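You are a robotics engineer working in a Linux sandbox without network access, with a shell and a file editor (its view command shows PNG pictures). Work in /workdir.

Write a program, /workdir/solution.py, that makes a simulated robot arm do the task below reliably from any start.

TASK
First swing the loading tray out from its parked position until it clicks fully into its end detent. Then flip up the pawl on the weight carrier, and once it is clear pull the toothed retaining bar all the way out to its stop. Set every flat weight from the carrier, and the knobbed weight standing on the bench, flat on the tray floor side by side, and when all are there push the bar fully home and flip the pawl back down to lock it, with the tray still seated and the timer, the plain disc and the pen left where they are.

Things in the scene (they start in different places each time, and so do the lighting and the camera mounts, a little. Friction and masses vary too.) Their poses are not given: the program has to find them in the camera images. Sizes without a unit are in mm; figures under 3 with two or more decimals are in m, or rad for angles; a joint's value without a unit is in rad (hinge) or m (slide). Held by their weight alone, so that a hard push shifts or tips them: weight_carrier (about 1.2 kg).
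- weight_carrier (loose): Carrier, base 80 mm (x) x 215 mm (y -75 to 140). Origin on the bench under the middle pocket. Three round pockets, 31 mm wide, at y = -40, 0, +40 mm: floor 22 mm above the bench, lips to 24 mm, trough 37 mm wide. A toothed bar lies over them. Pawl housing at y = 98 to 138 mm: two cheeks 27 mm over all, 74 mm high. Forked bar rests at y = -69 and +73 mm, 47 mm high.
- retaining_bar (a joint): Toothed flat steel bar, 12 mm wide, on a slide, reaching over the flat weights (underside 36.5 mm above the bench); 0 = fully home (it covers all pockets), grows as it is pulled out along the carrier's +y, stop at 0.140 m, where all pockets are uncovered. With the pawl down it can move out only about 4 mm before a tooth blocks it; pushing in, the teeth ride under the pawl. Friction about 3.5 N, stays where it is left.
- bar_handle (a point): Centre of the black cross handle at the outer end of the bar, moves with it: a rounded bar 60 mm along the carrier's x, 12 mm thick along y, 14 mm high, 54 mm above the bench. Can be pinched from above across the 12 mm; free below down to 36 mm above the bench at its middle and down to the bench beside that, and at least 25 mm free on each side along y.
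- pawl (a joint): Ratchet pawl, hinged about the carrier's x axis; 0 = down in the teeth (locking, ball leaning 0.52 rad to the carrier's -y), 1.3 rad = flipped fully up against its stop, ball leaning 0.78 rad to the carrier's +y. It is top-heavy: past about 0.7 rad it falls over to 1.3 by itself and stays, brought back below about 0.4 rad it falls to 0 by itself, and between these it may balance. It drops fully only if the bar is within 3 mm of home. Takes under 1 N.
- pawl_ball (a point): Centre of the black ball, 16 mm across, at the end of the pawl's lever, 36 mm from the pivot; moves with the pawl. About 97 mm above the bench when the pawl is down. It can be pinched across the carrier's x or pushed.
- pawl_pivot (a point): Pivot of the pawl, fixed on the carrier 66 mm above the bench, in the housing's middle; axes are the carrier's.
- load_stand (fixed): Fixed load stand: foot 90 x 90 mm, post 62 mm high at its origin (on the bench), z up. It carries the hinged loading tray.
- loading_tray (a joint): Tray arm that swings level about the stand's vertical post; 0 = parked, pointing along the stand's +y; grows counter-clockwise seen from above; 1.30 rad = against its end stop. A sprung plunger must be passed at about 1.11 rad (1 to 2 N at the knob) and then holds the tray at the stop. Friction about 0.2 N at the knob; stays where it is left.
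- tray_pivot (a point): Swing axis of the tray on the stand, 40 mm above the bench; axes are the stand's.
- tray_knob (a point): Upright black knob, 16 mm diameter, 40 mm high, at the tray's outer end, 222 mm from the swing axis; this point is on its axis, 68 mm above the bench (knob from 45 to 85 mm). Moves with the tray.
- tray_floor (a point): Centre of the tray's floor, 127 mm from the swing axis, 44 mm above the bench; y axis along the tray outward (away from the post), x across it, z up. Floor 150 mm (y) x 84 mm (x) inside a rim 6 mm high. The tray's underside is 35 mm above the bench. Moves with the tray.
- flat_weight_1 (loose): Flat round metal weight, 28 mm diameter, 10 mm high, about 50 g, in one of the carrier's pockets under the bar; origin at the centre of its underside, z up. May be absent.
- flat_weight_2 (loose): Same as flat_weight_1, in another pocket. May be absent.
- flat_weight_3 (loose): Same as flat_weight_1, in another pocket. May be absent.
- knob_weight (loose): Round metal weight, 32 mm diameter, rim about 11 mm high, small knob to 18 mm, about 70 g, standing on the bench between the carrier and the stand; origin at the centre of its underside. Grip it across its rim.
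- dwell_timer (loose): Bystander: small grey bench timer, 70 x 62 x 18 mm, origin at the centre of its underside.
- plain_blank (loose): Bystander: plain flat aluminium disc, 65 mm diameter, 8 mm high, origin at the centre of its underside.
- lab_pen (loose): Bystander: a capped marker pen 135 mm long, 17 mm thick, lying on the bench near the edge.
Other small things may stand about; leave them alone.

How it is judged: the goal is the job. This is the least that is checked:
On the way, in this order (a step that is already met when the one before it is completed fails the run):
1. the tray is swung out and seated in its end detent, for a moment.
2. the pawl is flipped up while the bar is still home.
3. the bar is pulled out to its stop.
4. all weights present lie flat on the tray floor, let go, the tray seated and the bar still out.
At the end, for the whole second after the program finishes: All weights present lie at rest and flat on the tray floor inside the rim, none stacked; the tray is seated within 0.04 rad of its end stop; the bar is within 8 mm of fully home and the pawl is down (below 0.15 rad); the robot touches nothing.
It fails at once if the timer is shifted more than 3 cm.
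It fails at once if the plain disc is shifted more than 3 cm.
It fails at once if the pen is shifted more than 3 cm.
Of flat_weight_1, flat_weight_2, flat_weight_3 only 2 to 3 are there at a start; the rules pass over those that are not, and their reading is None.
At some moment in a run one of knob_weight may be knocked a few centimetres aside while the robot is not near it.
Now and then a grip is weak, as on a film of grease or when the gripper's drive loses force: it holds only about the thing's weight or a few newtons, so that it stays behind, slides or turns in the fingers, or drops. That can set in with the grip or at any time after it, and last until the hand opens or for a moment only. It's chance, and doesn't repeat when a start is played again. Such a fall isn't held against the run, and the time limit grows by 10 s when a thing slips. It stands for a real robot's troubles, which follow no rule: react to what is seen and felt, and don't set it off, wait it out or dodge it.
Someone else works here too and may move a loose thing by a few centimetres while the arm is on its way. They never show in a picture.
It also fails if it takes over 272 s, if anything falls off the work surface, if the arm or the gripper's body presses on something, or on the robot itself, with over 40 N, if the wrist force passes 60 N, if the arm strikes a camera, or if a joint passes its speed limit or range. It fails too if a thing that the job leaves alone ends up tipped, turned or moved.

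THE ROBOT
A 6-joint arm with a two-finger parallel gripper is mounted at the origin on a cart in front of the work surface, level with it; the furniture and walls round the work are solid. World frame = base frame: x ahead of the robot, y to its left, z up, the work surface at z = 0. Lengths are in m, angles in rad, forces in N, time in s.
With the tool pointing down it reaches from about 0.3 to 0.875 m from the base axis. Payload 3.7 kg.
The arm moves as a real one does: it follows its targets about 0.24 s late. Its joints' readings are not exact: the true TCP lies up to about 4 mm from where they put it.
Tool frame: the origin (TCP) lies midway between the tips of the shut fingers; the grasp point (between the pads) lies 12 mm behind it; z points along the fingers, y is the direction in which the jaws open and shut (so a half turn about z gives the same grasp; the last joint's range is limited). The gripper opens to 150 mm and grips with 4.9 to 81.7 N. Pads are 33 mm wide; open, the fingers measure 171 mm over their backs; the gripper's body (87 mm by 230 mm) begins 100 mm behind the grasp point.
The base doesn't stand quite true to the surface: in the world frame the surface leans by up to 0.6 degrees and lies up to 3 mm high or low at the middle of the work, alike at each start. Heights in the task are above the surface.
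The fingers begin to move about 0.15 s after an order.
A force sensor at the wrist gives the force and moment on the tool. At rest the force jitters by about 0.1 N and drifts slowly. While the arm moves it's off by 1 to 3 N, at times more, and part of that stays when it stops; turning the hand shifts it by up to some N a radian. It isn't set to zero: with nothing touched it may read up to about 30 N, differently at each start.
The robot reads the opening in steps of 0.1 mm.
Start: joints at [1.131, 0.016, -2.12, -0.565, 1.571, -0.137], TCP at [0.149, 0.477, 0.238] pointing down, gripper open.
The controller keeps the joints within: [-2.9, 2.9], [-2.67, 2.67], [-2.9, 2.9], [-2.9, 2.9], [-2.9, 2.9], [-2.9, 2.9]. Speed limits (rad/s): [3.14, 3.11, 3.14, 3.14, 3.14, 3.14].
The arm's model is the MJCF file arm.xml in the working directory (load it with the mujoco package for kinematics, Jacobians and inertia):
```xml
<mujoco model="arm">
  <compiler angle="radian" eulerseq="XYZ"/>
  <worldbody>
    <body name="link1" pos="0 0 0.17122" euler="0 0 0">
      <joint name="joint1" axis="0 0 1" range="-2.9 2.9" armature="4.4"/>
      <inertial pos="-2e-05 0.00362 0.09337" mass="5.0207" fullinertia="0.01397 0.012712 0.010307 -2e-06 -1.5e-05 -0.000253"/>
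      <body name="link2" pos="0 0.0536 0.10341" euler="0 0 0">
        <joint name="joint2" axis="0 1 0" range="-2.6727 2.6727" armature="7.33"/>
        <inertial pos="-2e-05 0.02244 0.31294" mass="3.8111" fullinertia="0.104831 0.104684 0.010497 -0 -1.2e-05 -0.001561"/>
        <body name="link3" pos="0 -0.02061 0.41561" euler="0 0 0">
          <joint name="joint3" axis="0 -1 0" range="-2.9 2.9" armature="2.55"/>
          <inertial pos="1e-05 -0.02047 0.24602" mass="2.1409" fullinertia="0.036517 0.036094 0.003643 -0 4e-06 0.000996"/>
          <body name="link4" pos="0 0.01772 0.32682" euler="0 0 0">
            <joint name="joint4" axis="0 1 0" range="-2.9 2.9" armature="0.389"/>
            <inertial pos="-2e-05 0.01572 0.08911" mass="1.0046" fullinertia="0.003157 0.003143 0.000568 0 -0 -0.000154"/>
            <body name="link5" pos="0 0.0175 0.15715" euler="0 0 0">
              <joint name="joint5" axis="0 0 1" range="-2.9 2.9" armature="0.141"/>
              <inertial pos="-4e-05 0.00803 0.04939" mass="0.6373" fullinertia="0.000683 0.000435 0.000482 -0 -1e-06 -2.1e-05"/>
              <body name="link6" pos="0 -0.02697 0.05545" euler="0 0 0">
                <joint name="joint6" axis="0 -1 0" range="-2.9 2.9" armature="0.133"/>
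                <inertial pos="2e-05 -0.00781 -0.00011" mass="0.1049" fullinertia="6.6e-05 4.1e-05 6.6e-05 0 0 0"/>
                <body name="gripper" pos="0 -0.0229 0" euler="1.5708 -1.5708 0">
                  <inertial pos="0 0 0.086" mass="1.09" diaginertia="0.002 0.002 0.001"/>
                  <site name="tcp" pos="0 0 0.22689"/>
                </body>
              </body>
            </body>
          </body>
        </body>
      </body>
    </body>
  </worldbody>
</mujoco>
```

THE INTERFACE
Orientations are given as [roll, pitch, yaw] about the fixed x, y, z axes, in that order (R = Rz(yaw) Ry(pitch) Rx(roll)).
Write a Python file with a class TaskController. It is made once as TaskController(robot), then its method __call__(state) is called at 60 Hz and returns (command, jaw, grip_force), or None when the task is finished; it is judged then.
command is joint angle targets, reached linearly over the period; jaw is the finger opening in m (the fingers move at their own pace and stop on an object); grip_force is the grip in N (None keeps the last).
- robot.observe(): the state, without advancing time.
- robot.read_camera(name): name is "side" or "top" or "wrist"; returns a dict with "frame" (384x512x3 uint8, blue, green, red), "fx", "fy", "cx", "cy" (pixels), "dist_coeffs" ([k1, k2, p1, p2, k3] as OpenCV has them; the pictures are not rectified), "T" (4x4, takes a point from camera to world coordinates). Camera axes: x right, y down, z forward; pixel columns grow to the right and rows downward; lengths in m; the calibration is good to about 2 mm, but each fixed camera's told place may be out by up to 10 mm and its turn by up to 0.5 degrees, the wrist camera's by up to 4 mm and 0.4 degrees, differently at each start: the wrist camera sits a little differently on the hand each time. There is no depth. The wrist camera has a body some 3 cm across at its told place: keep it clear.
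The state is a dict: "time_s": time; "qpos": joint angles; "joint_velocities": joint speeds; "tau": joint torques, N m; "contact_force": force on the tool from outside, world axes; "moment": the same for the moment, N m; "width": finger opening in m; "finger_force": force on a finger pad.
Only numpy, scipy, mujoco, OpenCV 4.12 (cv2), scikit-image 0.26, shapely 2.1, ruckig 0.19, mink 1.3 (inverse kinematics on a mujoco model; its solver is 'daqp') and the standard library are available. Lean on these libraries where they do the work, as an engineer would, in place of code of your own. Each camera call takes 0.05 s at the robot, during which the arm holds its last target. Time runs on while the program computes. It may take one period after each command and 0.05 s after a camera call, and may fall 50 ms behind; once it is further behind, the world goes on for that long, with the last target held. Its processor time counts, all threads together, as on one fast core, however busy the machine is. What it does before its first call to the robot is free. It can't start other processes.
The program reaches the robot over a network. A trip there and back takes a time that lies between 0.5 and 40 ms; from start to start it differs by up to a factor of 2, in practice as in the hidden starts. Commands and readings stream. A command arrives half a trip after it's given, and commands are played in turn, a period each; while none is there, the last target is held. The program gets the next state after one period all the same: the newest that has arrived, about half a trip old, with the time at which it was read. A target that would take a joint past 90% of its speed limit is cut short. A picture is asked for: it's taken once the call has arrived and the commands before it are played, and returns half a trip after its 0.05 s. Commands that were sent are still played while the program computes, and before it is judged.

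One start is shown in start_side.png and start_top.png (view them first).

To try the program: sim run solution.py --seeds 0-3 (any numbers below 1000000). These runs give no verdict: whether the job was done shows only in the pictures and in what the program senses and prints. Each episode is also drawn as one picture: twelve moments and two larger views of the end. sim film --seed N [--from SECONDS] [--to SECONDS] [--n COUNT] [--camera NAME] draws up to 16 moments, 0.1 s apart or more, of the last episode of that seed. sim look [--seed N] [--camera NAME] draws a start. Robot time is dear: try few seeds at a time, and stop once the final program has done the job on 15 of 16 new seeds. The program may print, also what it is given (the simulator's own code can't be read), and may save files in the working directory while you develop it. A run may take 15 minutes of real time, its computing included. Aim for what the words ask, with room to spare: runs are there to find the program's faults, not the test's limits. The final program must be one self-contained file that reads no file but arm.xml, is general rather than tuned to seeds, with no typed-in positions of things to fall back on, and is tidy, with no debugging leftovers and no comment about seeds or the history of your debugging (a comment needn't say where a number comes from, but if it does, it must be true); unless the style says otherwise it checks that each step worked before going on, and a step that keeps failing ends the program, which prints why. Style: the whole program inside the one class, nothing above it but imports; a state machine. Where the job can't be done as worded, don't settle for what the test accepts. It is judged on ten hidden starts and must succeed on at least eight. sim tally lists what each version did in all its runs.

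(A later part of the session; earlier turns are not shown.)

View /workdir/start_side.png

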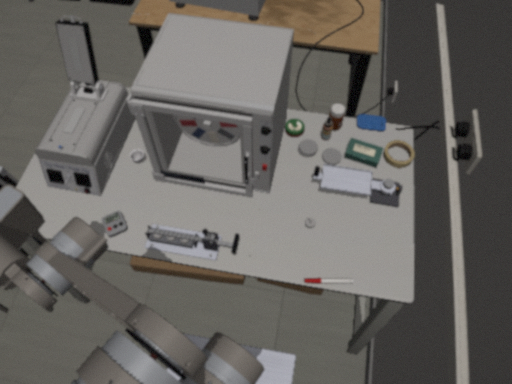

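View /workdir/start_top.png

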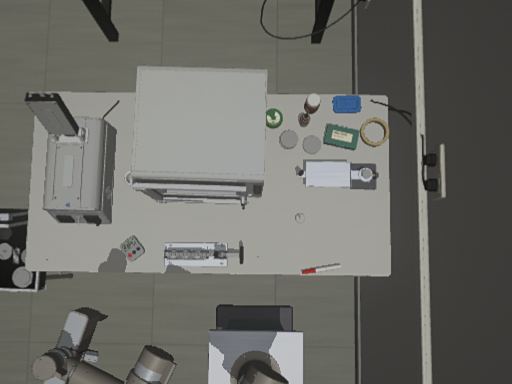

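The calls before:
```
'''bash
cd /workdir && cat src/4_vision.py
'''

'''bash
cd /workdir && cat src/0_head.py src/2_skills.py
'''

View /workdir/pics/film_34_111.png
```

```text
    # ------------------------------------------------------------------ shapes
    # An edge set has one row per sample: point, tangent (the outside is on its right, seen from
    # above) and shade (+1 if the outside is lighter, -1 if darker, 0 if that depends on the light).

    @staticmethod
    def _line(a, b, shade):
        a, b = np.array(a, float), np.array(b, float)
        length = np.linalg.norm(b - a)
        along = np.linspace(0.002, length - 0.002, max(2, int(length / 0.003)))[:, None]
        tangent = (b - a) / length
        return np.hstack([a + along * tangent, np.tile([*tangent, shade], (len(along), 1))])

    def _rectangle(self, x0, x1, y0, y1, z, shade):
        corners = [(x0, y0, z), (x1, y0, z), (x1, y1, z), (x0, y1, z)]
        return np.vstack([self._line(corners[i - 1], corners[i], shade) for i in range(4)])

    @staticmethod
    def _circle(centre, radius, shade, facing=(0, 0, 1), count=32):
        v = np.cross(facing, [1.0, 0, 0])
        u = np.cross(v, facing)
        u, v = u / np.linalg.norm(u), v / np.linalg.norm(v)
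        angle = np.linspace(0, 2 * np.pi, count, endpoint=False)[:, None]
        c, s = np.cos(angle), np.sin(angle)
        return np.hstack([centre + radius * (c * u + s * v), c * v - s * u, np.full((count, 1), shade)])

    def _black_rod(self, a, b, radius, eye):
        """The two long sides of a black cylinder's outline."""
        a, b = np.array(a), np.array(b)
        side = np.cross(b - a, eye - a)
        side *= radius / np.linalg.norm(side)
        return np.vstack([self._line(a + side, b + side, 1), self._line(b - side, a - side, 1)])

    def _ball_centre(self, pawl):
        return np.array([0, self.PIVOT_Y + 0.036 * np.sin(pawl - 0.52), 0.066 + 0.036 * np.cos(pawl - 0.52)])

    def _make_body_edges(self):
        """Edges of the carrier's body, the trough apart: its walls show, so its outline depends on the view."""
        base = self._rectangle(-0.0386, 0.0386, -0.0736, 0.1386, self.BASE_TOP, -1)
        cheeks = self._rectangle(-0.0135, 0.0135, 0.098, 0.138, 0.074, 1)
        bolts = [self._circle((x, y, 0.0115), 0.0049, 1, count=16) for x in (-0.03, 0.03) for y in (-0.055, 0.122)]
        trough = self._rectangle(-0.0185, 0.0185, -0.065, 0.065, 0.024, 1)
        return (np.vstack([base[abs(base[:, 0]) > 0.02], cheeks[abs(cheeks[:, 0]) > 0.01], *bolts]),
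                trough[(abs(trough[:, 0]) > 0.008) & (trough[:, 1] > -0.064)])

    def _body_shape(self, pose, eye):
        trough = self.trough_edges.copy()
        facing = np.cross(eye - trough[:, :3], trough[:, 3:6])[:, 2] > 0
        trough[facing, 2] = self.BASE_TOP
        return np.vstack([self.body_edges, trough])

    def _ball_shape(self, pose, eye):
        centre = self._ball_centre(pose[self.PAWL])
        return self._circle(centre, 0.008, 1, eye - centre)

    def _handle_shape(self, pose, eye):
        y = self.HANDLE_Y + pose[self.BAR]
        return self._black_rod((-0.028, y, self.HANDLE_Z), (0.028, y, self.HANDLE_Z), 0.0067, eye)

    def _carrier_shape(self, pose, eye):
        return np.vstack([self._body_shape(pose, eye), self._ball_shape(pose, eye), self._handle_shape(pose, eye)])

    def _make_rim_edges(self):
        return np.vstack([self._rectangle(-x, x, self.FLOOR_Y - y, self.FLOOR_Y + y, 0.05, shade)
                          for x, y, shade in ((0.044, 0.077, -1), (0.042, 0.075, 1))])

    def _tray_shape(self, pose, eye):
        turn = Rotation.from_euler("z", pose[self.SWING]).as_matrix()
        knob = self._black_rod((0, self.KNOB_Y, 0.046), (0, self.KNOB_Y, 0.083), 0.008, eye @ turn)
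        edges = np.vstack([self.rim_edges, knob])
        return np.hstack([edges[:, :3] @ turn.T, edges[:, 3:6] @ turn.T, edges[:, 6:]])

    def _foot_shape(self, pose, eye):
        foot = self._rectangle(-0.045, 0.045, -0.045, 0.045, self.FOOT_TOP, 1)
        return np.vstack([foot, self._circle((0, 0, 0.062), 0.0158, 0)])

    def _stand_shape(self, pose, eye):
        return np.vstack([self._tray_shape(pose, eye), self._foot_shape(pose, eye)])

    def _weight_shape(self, kind):
        edges = self._circle((0, 0, self.HEIGHT[kind] - 0.001), self.RADIUS[kind], 0, count=48)
        return lambda pose, eye: edges

    def _upright_shape(self, pose, eye):
        """A flat weight standing on its edge, faces along y: the upper arcs of both, and the rim's two ends."""
        radius, half = self.RADIUS["flat"], self.HEIGHT["flat"] / 2
        angle = np.arctan2(eye[0], eye[2] - radius) + np.linspace(-np.pi / 2, np.pi / 2, 22)
        c, s, zero = np.cos(angle), np.sin(angle), 0 * angle
        near, far = (np.c_[radius * s, zero + y, radius * (1 + c), c, zero, -s, zero] for y in (-half, half))
        ends = [np.r_[near[end, :3] + [0, y, 0], 0, 1, 0, 0] for end in (0, -1) for y in np.linspace(0.002, 0.008, 8)]
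        return np.vstack([near[3:-3], far[3:-3], ends])

    @staticmethod
    def _rotation(pose):
        return Rotation.from_euler("xyz", pose[3:6]).as_matrix()

    def _to_world(self, pose, points):
        return np.asarray(points) @ self._rotation(pose).T + pose[:3]

    def _to_local(self, pose, points):
        return (points - pose[:3]) @ self._rotation(pose)

    def _floor_pose(self):
        """Pose of the centre of the tray's floor."""
        pose = self.stand[:6].copy()
        turn = Rotation.from_euler("xyz", pose[3:]) * Rotation.from_euler("z", self.stand[self.SWING])
        return np.r_[pose[:3] + turn.apply([0, self.FLOOR_Y, self.FLOOR_Z]), turn.as_euler("xyz")]

    # ------------------------------------------------------------------ pictures

    @staticmethod
    def _project(view, camera, points):
        local = (points - camera[:3, 3]) @ camera[:3, :3]
        ray = np.clip(local[..., :2] / local[..., 2:], -1, 1)
        (k1, k2, p1, p2, k3), x, y = view["dist_coeffs"], ray[..., 0], ray[..., 1]
        r2 = x * x + y * y
        gain = 1 + r2 * (k1 + r2 * (k2 + r2 * k3)) + 2 * (p1 * y + p2 * x)
        return np.stack([(x * gain + p2 * r2) * view["fx"] + view["cx"],
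                         (y * gain + p1 * r2) * view["fy"] + view["cy"]], -1)

    @staticmethod
    def _sample(image, pixels, mode=cv2.INTER_LINEAR):
        return cv2.remap(image, pixels.astype(np.float32), None, mode)

    @staticmethod
    def _gradient(image, blur):
        """Gradients of each colour along x and y, relative to the local brightness: alike in light and shade."""
        smooth, level = cv2.GaussianBlur(image, (0, 0), blur), 8 * (cv2.blur(image, (15, 15)) + 10)
        return cv2.Sobel(smooth, -1, 1, 0) / level, cv2.Sobel(smooth, -1, 0, 1) / level

    @staticmethod
    def _orientation(gx, gy):
        """Cosine and sine of twice the gradient's angle; both fade out where there is no distinct edge."""
        xx, yy, xy = (cv2.transform(product, np.full((1, 3), 1 / 3)) for product in (gx * gx, gy * gy, gx * gy))
        energy = xx + yy + 0.008 ** 2
        return (xx - yy) / energy, 2 * xy / energy

    def _camera(self, view, mount=None):
        """The wrist camera's pose: as told, corrected by a shift and a turn in the tool's axes."""
        mount = self.mount if mount is None else mount
        camera, axes = view["T"].copy(), view["tool"][:3, :3]
        camera[:3, 3] += axes @ mount[:3]
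        camera[:3, :3] = cv2.Rodrigues(axes @ mount[3:])[0] @ camera[:3, :3]
        return camera

    def _picture(self):
        view = dict(self.robot.read_camera("wrist"))
        state = self.robot.observe()
        return self._prepare(view, self._tool(state["qpos"]), state["width"])

    def _prepare(self, view, tool, width):
        """Adds to a wrist picture its gradient and a mask of what the hand does not hide."""
        view["tool"] = tool
        view["image"] = view["frame"].astype(np.float32)
        view["gradient"] = self._gradient(view["image"], 0.7)
        view["clear"] = np.pad(np.ones(np.subtract(view["image"].shape[:2], 8), np.float32), 4)
        parts = [[(x, y, z) for x in (-0.02, 0.019) for y, z in
                  ((side * (width / 2 - 0.001), 0.001), (side * (width / 2 + 0.013), 0.001),
                   (side * (width / 2 - 0.001), -0.1), (side * (width / 2 + 0.015), -0.1))] for side in (-1, 1)]
        parts.append([(x, y, -0.112) for x in (-0.06, 0.018) for y in (-0.12, 0.08)])
        for part in parts:
            pixels = self._project(view, self._camera(view), part @ tool[:3, :3].T + tool[:3, 3])
            cv2.fillConvexPoly(view["clear"], cv2.convexHull(pixels.round().astype(np.int32)), 0)
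        return view

    def _edge_pixels(self, view, shape, pose, mount=None):
        """Where a shape's edges fall in a picture: pixels, outward normals, shades and world points."""
        camera, turn = self._camera(view, mount), self._rotation(pose)
        edges = shape(pose, (camera[:3, 3] - pose[:3]) @ turn)
        points = np.stack([edges[:, :3], edges[:, :3] + 1e-4 * edges[:, 3:6]]) @ turn.T + pose[:3]
        pixels, ahead = self._project(view, camera, points)
        normals = (ahead - pixels)[:, ::-1] * [-1, 1]
        return pixels, normals / (np.linalg.norm(normals, axis=1, keepdims=True) + 1e-12), edges[:, 6], points[0]

    def _search(self, view, shape, pose, index, values, reach=0.0, step=0.003):
        """Tries values of one pose entry, and level shifts up to `reach`; returns the best pose and its score."""
        bins, (rows, columns) = 16, view["clear"].shape
        if "edges by angle" not in view:
            cosine, sine = self._orientation(*view["gradient"])
            maps = [np.maximum(cosine * np.cos(angle) + sine * np.sin(angle), 0) ** 3 * view["clear"]
                    for angle in np.linspace(0, 2 * np.pi, bins, endpoint=False, dtype=np.float32)]
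            view["edges by angle"] = np.array([cv2.blur(cv2.dilate(m, np.ones((3, 3))), (3, 3)) for m in maps])
        steps = np.arange(-reach, reach + 1e-6, step)
        shifts = np.stack(np.meshgrid(steps, steps, [0.0]), -1).reshape(-1, 1, 3)
        best = (pose, -np.inf)
        for value in values:
            trial = pose.copy()
            trial[index] = value
            _, normals, _, points = (a[::2 if reach else 1] for a in self._edge_pixels(view, shape, trial))
            pixels = self._project(view, self._camera(view), points + shifts).round().astype(int)
            angles = (np.arctan2(normals[:, 1], normals[:, 0]) * bins / np.pi).round().astype(int) % bins
            seen = view["edges by angle"][angles, pixels[..., 1].clip(0, rows - 1), pixels[..., 0].clip(0, columns - 1)]
            rarity = 1 / ((normals @ normals.T) ** 4).sum(1)        # short ends count as much as long sides
            scores = seen @ rarity / rarity.sum()
            if scores.max() > best[1]:
                trial[:3] += shifts[scores.argmax(), 0]
                best = (trial, scores.max())
        return best

    def _search_black(self, view, shape, pose, index, values):
        """Tries values of a joint; returns the pose in which a black part's outline stands out most."""
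        def contrast(trial):
            pixels, normals, _, _ = self._edge_pixels(view, shape, trial)
            inside, outside = self._sample(view["image"], np.stack([pixels - 2 * normals, pixels + 2 * normals])).mean(2)
            return (np.tanh(3 * np.log((outside + 5) / (inside + 5))) * self._sample(view["clear"], pixels[None])).mean()

        trials = np.tile(pose, (len(values), 1))
        trials[:, index] = values
        return max(trials, key=contrast)

    def _match(self, view, shape, pose, mount, reach):
        """Looks along each edge's normal, up to `reach` pixels, for the edge in the picture."""
        pixels, normals, shades, _ = self._edge_pixels(view, shape, pose, mount)
        steps = np.arange(-reach, reach + 0.01, 0.125)
        probes = pixels[:, None] + steps[:, None] * normals[:, None]
        gx, gy = (self._sample(gradient, probes, cv2.INTER_CUBIC) for gradient in view["gradient"])
        across = gx * normals[:, :1, None] + gy * normals[:, 1:, None]
        strength = np.where(shades[:, None, None] == 0, abs(across), shades[:, None, None] * across).max(2)
        peak = np.pad((strength[:, 1:-1] >= strength[:, :-2]) & (strength[:, 1:-1] > strength[:, 2:]), ((0, 0), (1, 1)))
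        peak &= (strength > 0.008) & (strength > 0.85 * np.hypot(gx, gy).max(2))
        merit = peak * np.sqrt(abs(strength)) * np.exp(-(steps / reach) ** 2)
        offsets = steps[merit.argmax(1)]
        visible = self._sample(view["clear"], pixels[None])[0] > 0.99
        return pixels + offsets[:, None] * normals, normals, visible & peak.any(1), visible

    def _fit(self, views, shape, start, spread, mount_spread=(0,) * 6, reaches=(6, 3, 2)):
        """Fits a pose (and the camera mount) to the edges in some pictures.

        The spreads say how far each entry may be expected to move; 0 holds it. Returns the pose,
        the mount and the share of the visible edges that were found where the fit puts them.
        """
        size, spread = len(start), np.r_[spread, mount_spread]
        start, basis = np.r_[start, self.mount], np.diag(spread)[spread > 0]

        def unpack(x):
            return np.split(start + x @ basis, [size])

        def residuals(x):
            errors = [((self._edge_pixels(view, shape, *unpack(x))[0] - targets) * normals).sum(1)[found]
                      for view, (targets, normals, found, _) in zip(views, matches)]
            errors = np.concatenate(errors)
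            return np.r_[errors / (1 + (errors / 0.5) ** 2) ** 0.35, x]

        x = np.zeros(len(basis))
        for reach in reaches:
            matches = [self._match(view, shape, *unpack(x), reach) for view in views]
            x = least_squares(residuals, x, method="lm", ftol=1e-3, xtol=1e-3).x
        matches = [self._match(view, shape, *unpack(x), 1.25) for view in views]
        share = min(found.sum() / max(visible.sum(), 0.4 * len(visible)) for _, _, found, visible in matches)
        return *unpack(x), share

    def _find_from_above(self, view, patches):
        """Rough pose of a thing anywhere in reach, from a sketch of it: (x0, x1, y0, y1, lightness) patches."""
        cell, half = 0.005, 0.2
        grid = np.stack(np.meshgrid(np.arange(0.1, 1.08, cell), np.arange(-0.9, 0.9, cell), [0.035],
                                    indexing="ij"), -1)[:, :, 0]
        grey = cv2.GaussianBlur(view["frame"].astype(np.float32).mean(2), (0, 0), 1.0)
        plan = self._sample(grey, self._project(view, view["T"], grid))
        middle = (patches[0][2] + patches[0][3]) / 2
        ticks = np.arange(-half, half + 1e-6, cell / 2)
        u, v = np.meshgrid(ticks, ticks, indexing="ij")
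        best = (None, -np.inf)
        for yaw in np.arange(-np.pi, np.pi, np.pi / 45):
            c, s = np.cos(yaw), np.sin(yaw)
            x, y = c * u + s * v, c * v - s * u + middle
            sketch, mask = np.full(u.shape, patches[0][4], np.float32), np.zeros(u.shape, np.float32)
            for x0, x1, y0, y1, lightness in patches:
                inside = (x > x0) & (x < x1) & (y > y0) & (y < y1)
                sketch[inside], mask[inside] = lightness, 1
            scores = cv2.matchTemplate(plan, cv2.pyrDown(sketch), cv2.TM_CCOEFF_NORMED, mask=mask[::2, ::2].copy())
            _, score, _, (j, i) = cv2.minMaxLoc(np.where(abs(scores) <= 1, scores, 0))
            if score > best[1]:
                origin = grid[i, j, :2] + half - middle * np.array([-s, c])
                best = (np.r_[origin, 0, 0, 0, yaw], score)
        return best

    def _rough_carrier(self, view):
        return self._find_from_above(view, [
            (-0.055, 0.055, -0.09, 0.21, 0.65), (-0.04, 0.04, -0.075, 0.14, 0.8),
            (-0.0185, 0.0185, -0.072, 0.076, 0.5), (-0.0135, 0.0135, 0.094, 0.138, 0.25),
            (-0.03, 0.03, self.HANDLE_Y - 0.006, self.HANDLE_Y + 0.007, 0.1)])

    def _rough_tray(self, view):
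        return self._find_from_above(view, [
            (-0.06, 0.06, -0.06, 0.245, 0.62), (-0.045, 0.045, -0.045, 0.05, 0.3),
            (-0.044, 0.044, 0.05, 0.204, 0.8), (-0.02, 0.02, -0.02, 0.02, 0.7), (-0.014, 0.014, 0.02, 0.05, 0.8),
            (-0.009, 0.009, self.KNOB_Y - 0.011, self.KNOB_Y + 0.007, 0.1)])

    def _fit_carrier(self, view):
        """The carrier's pose in a wrist picture, or None. A joint that is out of sight keeps its value."""
        for reach, turn in ((0.033, 0.06), (0.066, 0.45)):
            yaws = self.carrier[self.YAW] + np.arange(-turn, turn + 1e-6, 0.03)
            pose, _ = self._search(view, self._body_shape, self.carrier, self.YAW, yaws, reach)
            spread = [0.005, 0.005, 0.0003 if self.mount.any() else 0.004, 0, 0, 0.03, 0, 0]
            pose, _, share = self._fit([view], self._body_shape, pose, spread)
            if share < 0.6:
                continue
            for shape, index, values, leeway in ((self._handle_shape, self.BAR, np.arange(-0.004, 0.146, 0.001), 0.004),
                                                 (self._ball_shape, self.PAWL, np.arange(-0.06, 1.4, 0.03), 0.1)):
                trial = self._search_black(view, shape, pose, index, values)
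                if self._match(view, shape, trial, None, 3)[2].mean() > 0.65:
                    pose, spread[index] = trial, leeway
            pose, _, share = self._fit([view], self._carrier_shape, pose, spread)
            view["joints seen"] = {index for index in (self.BAR, self.PAWL) if spread[index]}
            _, _, found, visible = self._match(view, self._body_shape, pose, None, 2.5)
            ends = visible & (abs(np.r_[self.body_edges[:, 3], self.trough_edges[:, 3]]) > 0.5)
            if share > 0.65 and found[ends].sum() > 0.45 * ends.sum():
                return pose
        return None

    def _find_weights(self, view, kind, centre, reach, least=CLEAR):
        """Poses of the weights of one kind whose undersides lie near the level of `centre`, clearest first."""
        cell, radius = 0.0007, self.RADIUS[kind]
        ticks = np.arange(-reach - radius, reach + radius, cell)
        grid = centre + np.stack(np.meshgrid(ticks, ticks, [0.0]), -1)[:, :, 0]
        pixels = self._project(view, self._camera(view), grid + [0, 0, self.HEIGHT[kind]])
        cosine, sine = self._orientation(*self._gradient(self._sample(view["image"], pixels), 0.9))
        clear = self._sample(view["clear"], pixels)
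        size = int(radius / cell) + 4
        u, v = np.meshgrid(np.arange(-size, size + 1), np.arange(-size, size + 1))
        ring = np.exp(-0.5 * ((np.hypot(u, v) - radius / cell + 0.3) / 0.9) ** 2)
        ring, angle = ring / ring.sum(), 2 * np.arctan2(v, u)
        scores = (cv2.filter2D(cosine * clear, -1, ring * np.cos(angle))
                  + cv2.filter2D(sine * clear, -1, ring * np.sin(angle)))
        found, shape = [], self._weight_shape(kind)
        for i, j in peak_local_max(scores, 12, threshold_abs=0.25, exclude_border=size - 4, num_peaks=8):
            pose, _, _ = self._fit([view], shape, np.r_[grid[i, j], 0, 0, 0], [0.001, 0.001, 0, 0, 0, 0], reaches=(2, 2))
            by_direction = np.sort(self._agreement(view, shape, pose).reshape(4, -1).mean(0))
            score = by_direction[:len(by_direction) // 2].mean()        # the worse half: a square scores low
            found.append({"kind": kind, "pose": pose, "score": score})
        return sorted((weight for weight in found if weight["score"] > least), key=lambda weight: -weight["score"])

    def _find_upright(self, view, centre, reach):
        """The best match near `centre` for a flat weight that stands on its edge."""
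        yaws = np.arange(-np.pi / 2, np.pi / 2, np.pi / 18)
        pose, _ = self._search(view, self._upright_shape, np.r_[centre, 0, 0, 0], self.YAW, yaws, reach, 0.002)
        pose, _, _ = self._fit([view], self._upright_shape, pose, [0.002, 0.002, 0, 0, 0, 0.2], reaches=(3, 2))
        score = np.sort(self._agreement(view, self._upright_shape, pose).reshape(6, -1).mean(1))[:3].mean()
        return {"kind": "flat", "pose": pose, "score": score}

    def _printed(self, view, pose, side):
        """Whether that face of a weight on its edge carries the print: the underside is plain."""
        x, z = np.meshgrid(*[np.linspace(-0.008, 0.008, 17)] * 2)
        face = self._to_world(pose, np.dstack([x, 0 * x + side * self.HEIGHT["flat"] / 2, z + self.RADIUS["flat"]]))
        shades = self._sample(view["image"], self._project(view, self._camera(view), face)).mean(2)[np.hypot(x, z) <= 0.008]
        return np.percentile(shades, 2) < 0.92 * np.median(shades)

    def _knob_score(self, view, pose):
        """How clearly the knobbed weight's knob shows: not at all if the weight lies upside down."""
        edges = self._circle((0, 0, self.TOP["knobbed"]), 0.005, 0)
        pose, _, _ = self._fit([view], lambda *_: edges, pose, [0.001, 0.001, 0, 0, 0, 0], reaches=(3, 2))
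        return self._agreement(view, lambda *_: edges, pose).mean()

    def _agreement(self, view, shape, pose):
        """For each edge sample, from 0 to 1, how well an edge in the picture runs along it."""
        pixels, normals, _, _ = self._edge_pixels(view, shape, pose)
        probes = pixels[:, None] + np.linspace(-1, 1, 5)[:, None] * normals[:, None]
        cosine, sine = self._orientation(*(self._sample(gradient, probes) for gradient in view["gradient"]))
        angles = 2 * np.arctan2(normals[:, 1:], normals[:, :1])
        return (np.hypot(cosine, sine) * np.maximum(np.cos(np.arctan2(sine, cosine) - angles), 0) ** 4).max(1)
```

```text
import collections

import cv2
import mink
import mujoco
import numpy as np
import ruckig
import shapely
from scipy.optimize import least_squares
from scipy.spatial.transform import Rotation
from skimage.feature import peak_local_max


class TaskController:
    """Seats the tray, opens the carrier, loads every weight on the tray and locks the carrier again.

    A state machine: each state is a generator that yields once per control period and returns the
    name of the next state. Each step is checked, by the wrist camera or by feel, before the next
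    one begins, and is tried a limited number of times.

    The pose of a thing is a vector [x, y, z, roll, pitch, yaw, its joints...], found by fitting
    its edges to pictures. The pose of the hand is [x, y, z, yaw], fingers down, where yaw is the
    direction of the side that carries the camera.
    """

    PERIOD = 1 / 60
    YAW, BAR, PAWL, SWING = 5, 6, 7, 6          # places in the pose vectors

    # The things, each in its own frame
    BASE_TOP, PIVOT_Y, HANDLE_Y, HANDLE_Z = 0.0085, 0.125, 0.1913, 0.054
    POCKETS, POCKET_FLOOR = (0.04, 0.0, -0.04), 0.022
    BAR_OUT, PAWL_UP, SEATED = 0.140, 1.3, 1.3
    FOOT_TOP, KNOB_Y, FLOOR_Y, FLOOR_Z = 0.008, 0.222, 0.127, 0.044
    RADIUS = {"flat": 0.014, "knobbed": 0.016}
    HEIGHT = {"flat": 0.010, "knobbed": 0.011}  # of the rim
    TOP = {"flat": 0.010, "knobbed": 0.018}

    CLEAR, FAINT = 0.56, 0.42                   # scores of a sure and of a possible sighting of a weight

    FAST, CARRY, SLOW = (0.40, 1.3), (0.28, 0.6), (0.08, 0.4)       # speed and acceleration
    TRAVEL_Z = 0.122                            # fingertips above the bench, clear of the pawl
    OPEN, GRIP, FIRM_GRIP = 0.150, 15.0, 70.0
    BEAR_DOWN = (16.0, 8.5)                     # force on the handle, bar home and bar out
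    MAX_SINK = 0.004                            # how far the hand may sink to keep that force up

    # ------------------------------------------------------------------ parts of states

    def _view_carrier(self):
        """Measures the carrier's pose, its bar and its pawl."""
        yield from self._rise()
        self.jaw, height = self.OPEN, self.TRAVEL_Z + 0.01 + 0.55 * self.carrier[self.BAR]
        while True:
            over = self._to_world(self.carrier, [0.045, 0.085 + self.carrier[self.BAR] / 2, height])
            yield from self._travel([*over, self._lengthwise_yaw()])
            view = yield from self._look()
            pose = self._fit_carrier(view)
            if pose is not None:
                self.carrier = pose
                if view["joints seen"] == {self.BAR, self.PAWL}:
                    return view
            self._attempt(6, "the wrist camera does not show the carrier with its bar and pawl")
            height = min(height + 0.06, 0.3)

    def _view_tray(self, yaw):
        """Measures the tray's angle."""
        yield from self._rise()
        self.jaw = self.OPEN
        yield from self._travel([*self._floor_pose()[:2], self.stand[2] + self.TRAVEL_Z + 0.01, yaw])
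        view = yield from self._look()
        pose, _ = self._search(view, self._tray_shape, self.stand, self.SWING, np.arange(0, 1.36, 0.008))
        pose, _, share = self._fit([view], self._tray_shape, pose, [0.0002, 0.0002, 0, 0, 0, 0, 0.03])
        if share < 0.4:
            self._attempt(3, "the wrist camera does not show the tray")
            return (yield from self._view_tray(yaw - 0.4))
        self.stand = pose
        return view

    def _seated(self):
        return self.stand[self.SWING] > self.SEATED - 0.03

    def _flip_pawl(self, goal):
        """Leads the ball between the fingers to where it falls on by itself. The hand's arc is steeper
        than the ball's, so that the pad's friction helps the pawl round instead of jamming it."""
        start = np.clip(self.carrier[self.PAWL], 0, self.PAWL_UP)
        lead = np.sign(goal - start) * 0.004

        def at(pawl, ahead):
            tips = self._ball_centre(pawl) + [0, ahead, 0.018 * (np.cos(pawl - 0.52) - 1) - 0.005]
            return np.r_[self._to_world(self.carrier, tips), self._lengthwise_yaw()]

        self.jaw = 0.036
        yield from self._travel(self._above(at(start, 0)))
        yield from self._descend(at(start, 0))
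        yield from self._set_jaw(0.024)
        yield from self._move(at(start, lead), pace=self.SLOW)
        yield from self._follow([at(pawl, lead) for pawl in self._ramp(start, goal, 0.7, 2.0)], 10.0)
        yield from self._settle()
        yield from self._set_jaw(0.036)
        yield from self._rise()

    def _slide_bar(self, goal, draw_back=0.0):
        """Grips the handle, draws the carrier back if it has slid, and slides the bar."""
        start = self.carrier[self.BAR]
        way = np.sign(goal - start)

        def at(bar):
            tips = [0.005, self.HANDLE_Y + bar - 0.001, self.HANDLE_Z - 0.008]
            return np.r_[self._to_world(self.carrier, tips), self._lengthwise_yaw()]

        self.jaw = 0.026
        yield from self._travel(self._above(at(start)))
        yield from self._set_jaw(0.026)
        yield from self._descend(at(start))
        self.unloaded = np.array(self.sensed["contact_force"])
        self.grip = self.FIRM_GRIP
        yield from self._set_jaw(0.0)
        if 0.009 < self.sensed["width"] < 0.016:
            yield from self._move(at(start + draw_back), pace=self.SLOW)
            self.carrier[:3] = self._to_world(self.carrier, [0, draw_back, 0])
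            stroke = [start]
            while (goal - stroke[-1]) * way > 0.004:
                stroke.append(stroke[-1] + way * np.interp(stroke[-1], (0.06, 0.12), (0.035, 0.013)) * self.PERIOD)
            beyond = {0.0: -0.007, self.BAR_OUT: 0.004}.get(goal, 0.0)
            yield from self._drag([at(bar) for bar in stroke], self._creep(at(stroke[-1]), at(goal + beyond), 0.007))
            self.carrier[self.BAR] = self._bar_under(self.hand)
        self.grip = self.GRIP
        yield from self._set_jaw(0.022)
        yield from self._move(self.hand + [0, 0, 0.015, 0], pace=self.SLOW)

    def _bar_under(self, hand):
        return np.clip(self._to_local(self.carrier, hand[:3])[1] - self.HANDLE_Y, 0, self.BAR_OUT)

    def _drag(self, stroke, approach):
        """Moves the gripped handle along a stroke, then along the slow approach until the stop is felt.

        The bar can be stiffer than the carrier's hold on the bench, so the hand bears down on the
        handle meanwhile, as far as the leverage allows. If that force is lost, the grip is slipping
        and the move is broken off.
        """
        path = [stroke[0]] * 70 + stroke + [stroke[-1]] * 20
        slow_from = len(path)
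        way = (approach[-1] - approach[0])[:3] / np.linalg.norm((approach[-1] - approach[0])[:3])
        forces, sunk, sliding = collections.deque(maxlen=12), 0.0, np.inf
        for step, hand in enumerate([*path, *approach, *[approach[-1]] * 15]):
            forces.append(self.sensed["contact_force"] - self.unloaded)
            mean = np.mean(forces, 0)
            if step == slow_from:
                sliding = max(-mean @ way, 3.5)
            if -forces[-1] @ way > sliding + 2.0 or np.linalg.norm(forces[-1]) > 30:
                break
            if (sunk >= self.MAX_SINK and mean[2] < 3.0) or self.sensed["width"] > 0.017:
                print("The grip on the handle is slipping.")
                break
            wanted = np.interp(self._bar_under(hand), (0, self.BAR_OUT), self.BEAR_DOWN)
            sunk = np.clip(sunk + 2.4e-4 * (wanted - forces[-1][2]) * self.PERIOD, -self.MAX_SINK, self.MAX_SINK)
            self._command(hand - [0, 0, sunk, 0])
            yield
        self._command(self._actual())
        for _ in range(60):
            if (self.sensed["contact_force"] - self.unloaded)[2] < 4.0:
                break
            self._command(self.hand + [0, 0, 0.004 * self.PERIOD, 0])
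            yield

    def _shift_upright(self, pose, side):
        """Takes a weight that stands on its edge 5 cm to one side, to make room for tipping it."""
        yaw = self._nearest(pose[self.YAW] + np.pi / 2, 0.4)
        start, end = (self._checked(np.r_[self._to_world(pose, [0, side * y, 0.007]), yaw]) for y in (0.007, 0.057))
        self.jaw = 0.044
        yield from self._travel(self._above(start))
        yield from self._descend(start)
        yield from self._set_jaw(0.0)
        yield from self._move(end + [0, 0, 0.001, 0], pace=self.SLOW)
        yield from self._settle()
        yield from self._set_jaw(0.044)

    def _touch(self, spot, above, below):
        """Feels with the shut fingers for a surface near a hand pose; returns how much higher it is, or None."""
        yield from self._set_jaw(0.0)
        yield from self._descend(spot + [0, 0, above, 0])
        touched = yield from self._feel(self._creep(self.hand, spot - [0, 0, below, 0], 0.006), 1.5)
        error = self.hand[2] - spot[2]
        yield from self._move(self.hand + [0, 0, 0.005, 0], pace=self.SLOW)
        return error if touched else None

    def _correct_heights(self, error):
        self.mount[2] -= error
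        self.carrier[2] += error
        self.stand[2] += error

    def _count_pockets(self, view):
        found = self._find_weights(view, "flat", self._to_world(self.carrier, [0, 0, self.POCKET_FLOOR]), 0.05)
        self.in_pockets = [dict(weight, pocket=y) for y in self.POCKETS for weight in found if np.linalg.norm(
            self._to_local(self.carrier, weight["pose"][:3])[:2] - [0, y]) < 0.004]
        self.total = max(self.total, 3, len(self.in_pockets) + 1)

    def _missed(self):
        """The weight in work was not picked up; returns the state that finds out where it is now."""
        self.lost_at = self.weight["pose"][:3]
        self.misses.append((self.lost_at[:2], self.hand[3]))
        return "inspect tray" if self.lost_at[2] > self.stand[2] + 0.038 else "choose"

    def _tried_yaws(self, weight):
        return [yaw for place, yaw in self.misses if np.linalg.norm(place - weight["pose"][:2]) < 0.01]

    def _missing_kinds(self):
        count = collections.Counter(weight["kind"] for weight in self.on_tray)
        return [kind for kind, due in (("flat", self.total - 1), ("knobbed", 1)) if count[kind] < due]

    def _loose_weights(self, view, around):
        """Weights in a picture that lie on the bench or on the carrier, clearest first."""
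        found, bench = [], self._bench_level(around)
        tray = self._outline(self._floor_pose(), -0.037, 0.037, -0.07, 0.07)
        base = self._outline(self.carrier, -0.04, 0.04, -0.075, 0.14)
        eye = self._camera(view)[:3, 3]
        for kind in self._missing_kinds():
            for weight in self._find_weights(view, kind, np.r_[around[:2], bench], 0.16, self.FAINT):
                place = weight["pose"][:3]
                at_tray_level = place + (eye - place) * self.FLOOR_Z / (eye - place)[2]
                x, y, _ = self._to_local(self.carrier, place)
                under_bar = abs(x) < 0.05 and 0.16 < y < 0.36
                if under_bar or (self._tallest_near(place, 0.001) < bench
                                 and not tray.contains(shapely.Point(at_tray_level[:2]))):
                    found.append(dict(weight, uneven=base.distance(shapely.Point(place[:2])) < 0.013))
        if "flat" in self._missing_kinds():
            for level in (self.BASE_TOP, 0.024):
                for weight in self._find_weights(view, "flat", self._to_world(self.carrier, [0, 0.03, level]), 0.12):
                    x, y, _ = self._to_local(self.carrier, weight["pose"][:3])
                    if abs(x) < 0.045 and -0.08 < y < 0.145 and (abs(x) > 0.022) == (level == self.BASE_TOP):
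                        found.append(dict(weight, uneven=True))
        return self._distinct(found)

    def _upright_weight(self, view, around):
        """A flat weight that stands on its edge on the free bench, or None."""
        tiles = [np.r_[around[:2] + [x, y], self._bench_level(around)] for x in (-0.06, 0.06) for y in (-0.12, 0, 0.12)]
        found = [self._find_upright(view, tile, 0.06) for tile in tiles]
        return next((weight for weight in self._distinct(found) if weight["score"] > 0.7
                     and self._tallest_near(weight["pose"], 0.012) < weight["pose"][2]), None)

    def _gap(self, one, other):
        apart = np.linalg.norm(one["pose"][:2] - other["pose"][:2])
        return apart - self.RADIUS[one["kind"]] - self.RADIUS[other["kind"]]

    def _distinct(self, weights):
        """Keeps the clearest match at each place. The knobbed weight's bevel fits a flat weight too, so it leads."""
        kept = []
        for weight in sorted(weights, key=lambda weight: -weight["score"] - 0.05 * (weight["kind"] == "knobbed")):
            if all(self._gap(weight, other) > -0.02 for other in kept):
                kept.append(weight)
        return kept

    # ------------------------------------------------------------------ planning

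    @staticmethod
    def _nearest(yaw, wanted):
        """Of the yaws that give the same grasp, the one nearest to the wanted one."""
        return wanted + (yaw - wanted + np.pi / 2) % np.pi - np.pi / 2

    def _lengthwise_yaw(self):
        """Jaws along the carrier, camera away from the robot."""
        return self._nearest(self.carrier[self.YAW], 0.0)

    def _placing_yaw(self):
        """Jaws along the tray."""
        return self._nearest(self._floor_pose()[self.YAW], np.pi / 2)

    def _bench_level(self, point):
        span = self.stand[:3] - self.carrier[:3]
        return self.carrier[2] + span[2] * (point[:2] - self.carrier[:2]) @ span[:2] / (span[:2] @ span[:2])

    def _open_bench(self):
        """The middle of the free bench between the carrier and the stand."""
        handle = self._to_world(self.carrier, [0, self.HANDLE_Y + self.BAR_OUT, 0])
        return 0.7 * handle + 0.3 * self.stand[:3] + [0.04, 0, 0]

    def _behind_carrier(self):
        """The space of the tall equipment, with a margin round it."""
        return shapely.box(*(self.landmark + [0.115, -0.31]), *(self.landmark + [0.6, 0.6]))

    def _checked(self, hand):
        if self._hand_outline(hand).intersects(self._behind_carrier().buffer(-0.038)):
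            raise self.GaveUp("a weight lies too close to the equipment behind the carrier")
        return hand

    def _above(self, hand):
        return np.r_[hand[:2], self._bench_level(hand) + self.TRAVEL_Z, hand[3]]

    @staticmethod
    def _viewpoint(point, yaw, height):
        """The hand's pose that shows a point in the clear part of the wrist picture."""
        return np.r_[point[:2] - Rotation.from_euler("z", yaw).apply([0.05, 0.01, 0])[:2], height, yaw]

    def _outline(self, pose, x0, x1, y0, y1):
        return shapely.Polygon(self._to_world(pose, [(x0, y0, 0), (x1, y0, 0), (x1, y1, 0), (x0, y1, 0)])[:, :2])

    def _hand_outline(self, hand):
        """The gripper's body and the wrist camera, from above."""
        pose = np.r_[hand[:3], 0, 0, hand[3]]
        return self._outline(pose, -0.026, 0.026, -0.116, 0.116) | self._outline(pose, -0.065, 0.085, -0.02, 0.04)

    def _finger_outlines(self, point, yaw, radius, gap):
        """The ground the fingers cover between an opening of `gap` and their grip on a weight."""
        pose = np.r_[point[:2], 0, 0, 0, yaw]
        return shapely.MultiPolygon([self._outline(pose, -0.0165, 0.0165, side * (radius - 0.001), side * (gap / 2 + 0.011))
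                                     for side in (-1, 1)])

    def _obstacles(self):
        """Outlines and top levels of the parts of the carrier and the stand."""
        carrier, floor, handle = self.carrier, self._floor_pose(), self.HANDLE_Y + self.carrier[self.BAR]
        parts = [(carrier, -0.04, 0.04, -0.075, 0.14, 0.01), (carrier, -0.0185, 0.0185, -0.065, 0.065, 0.024),
                 (carrier, -0.014, 0.014, -0.073, -0.065, 0.047), (carrier, -0.014, 0.014, 0.069, 0.077, 0.047),
                 (carrier, -0.016, 0.016, 0.098, 0.138, 0.074), (carrier, -0.008, 0.008, 0.098, 0.16, 0.108),
                 (carrier, -0.006, 0.006, handle - 0.26, handle, 0.045),
                 (carrier, -0.03, 0.03, handle - 0.006, handle + 0.006, 0.061),
                 (self.stand, -0.045, 0.045, -0.045, 0.045, 0.062), (floor, -0.045, 0.045, -0.078, 0.078, 0.0),
                 (floor, -0.012, 0.012, 0.078, 0.107, 0.041)]
        rim = self._outline(floor, -0.045, 0.045, -0.078, 0.078) - self._outline(floor, -0.042, 0.042, -0.075, 0.075)
        return [(self._outline(*part), part[0][2] + top) for *part, top in parts] + [(rim, floor[2] + 0.006)]

    def _tallest_near(self, point, distance):
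        spot = shapely.Point(point[:2])
        return max([top for outline, top in self._obstacles() if outline.distance(spot) < distance], default=-np.inf)

    def _tray_load(self):
        return [shapely.Point(weight["pose"][:2]).buffer(self.RADIUS[weight["kind"]]) for weight in self.on_tray]

    def _opening(self, weight):
        return 2 * self.RADIUS[weight["kind"]] + (0.010 if weight.get("uneven") else 0.014)

    def _plan_grasp(self, weight, yaw=None):
        """The hand's pose, fingertips level with the weight's underside, that leaves the fingers the most
        room and keeps the hand out of the space behind the carrier. The yaw is free unless given."""
        point = weight["pose"][:3]
        if "pocket" in weight:
            return np.r_[point, self._lengthwise_yaw() - np.pi / 2]
        in_way = shapely.union_all([outline for outline, top in self._obstacles() if top > point[2] + 0.004]
                                   + self._tray_load())
        behind, tried = self._behind_carrier(), self._tried_yaws(weight)

        def merit(hand):
            fingers = self._finger_outlines(hand, hand[3], self.RADIUS[weight["kind"]], self._opening(weight))
            return (min(fingers.distance(in_way), 0.006) / 0.002 - (fingers & in_way).area / 1e-5
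                    - (self._hand_outline(hand) & behind).area / 1e-4 - sum(np.cos(hand[3] - old) ** 8 for old in tried)
                    - np.linalg.norm(hand[:3] - point) / 0.008 - 0.3 * abs(hand[3] - 0.4))

        grasp = max((np.r_[point + shift * np.array([np.cos(turn), np.sin(turn), 0]), turn]
                     for turn in (np.arange(-1.6, 1.61, 0.1) if yaw is None else [yaw])
                     for shift in np.linspace(-0.0105, 0.0105, 7)), key=merit)
        fingers = self._finger_outlines(grasp, grasp[3], self.RADIUS[weight["kind"]], self._opening(weight))
        if any(outline.intersects(fingers.buffer(-0.001)) for outline, top in self._obstacles() if top > point[2] + 0.016):
            raise self.GaveUp("a weight lies where the fingers have no room")
        return self._checked(grasp)

    def _way_out(self, weight):
        """The shortest level shift that brings a gripped weight out from under the bar, its handle or the tray."""
        point, radius = weight["pose"][:3], self.RADIUS[weight["kind"]]
        above = shapely.union_all([outline for outline, top in self._obstacles() if top > point[2] + 0.02])
        shifts = [distance * np.array([np.cos(turn), np.sin(turn)]) for distance in np.arange(0, 0.09, 0.005)
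                  for turn in self.hand[3] + np.arange(8) * np.pi / 4]
        for shift in shifts:
            fingers = (self._finger_outlines(self.hand[:2] + part * shift, self.hand[3], radius, 2 * radius)
                       for part in np.linspace(0.2, 1, 5))
            if shapely.Point(point[:2] + shift).distance(above) > radius + 0.003 and not any(map(above.intersects, fingers)):
                return shift
        return np.zeros(2)

    def _free_spot(self, weight):
        """The hand's pose for setting the held weight on the tray, with room round it and round the fingers."""
        floor, yaw, radius = self._floor_pose(), self._placing_yaw(), self.RADIUS[weight["kind"]]
        offset = Rotation.from_euler("z", yaw).apply(weight["offset"])
        taken = shapely.union_all([self._outline(floor, -0.042, 0.042, -0.075, 0.075).exterior] + self._tray_load())

        def room(spot):
            return min(shapely.Point(spot[:2]).distance(taken) - radius,
                       self._finger_outlines(spot + offset, yaw, radius, 2 * radius + 0.008).distance(taken))

        quarters = np.array([(x, y, 0) for y in (-0.033, 0.033) for x in (0.019, -0.019)])
        grid = [(x, y, 0) for x in np.linspace(-0.024, 0.024, 13) for y in np.linspace(-0.044, 0.044, 23)]
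        spots = self._to_world(floor, [*quarters, *sorted(grid, key=lambda spot: np.abs(quarters - spot).sum(1).min())])
        roomy = next((spot for spot in spots if room(spot) > 0.003), None)
        return np.r_[(max(spots, key=room) if roomy is None else roomy) + offset, yaw]
```

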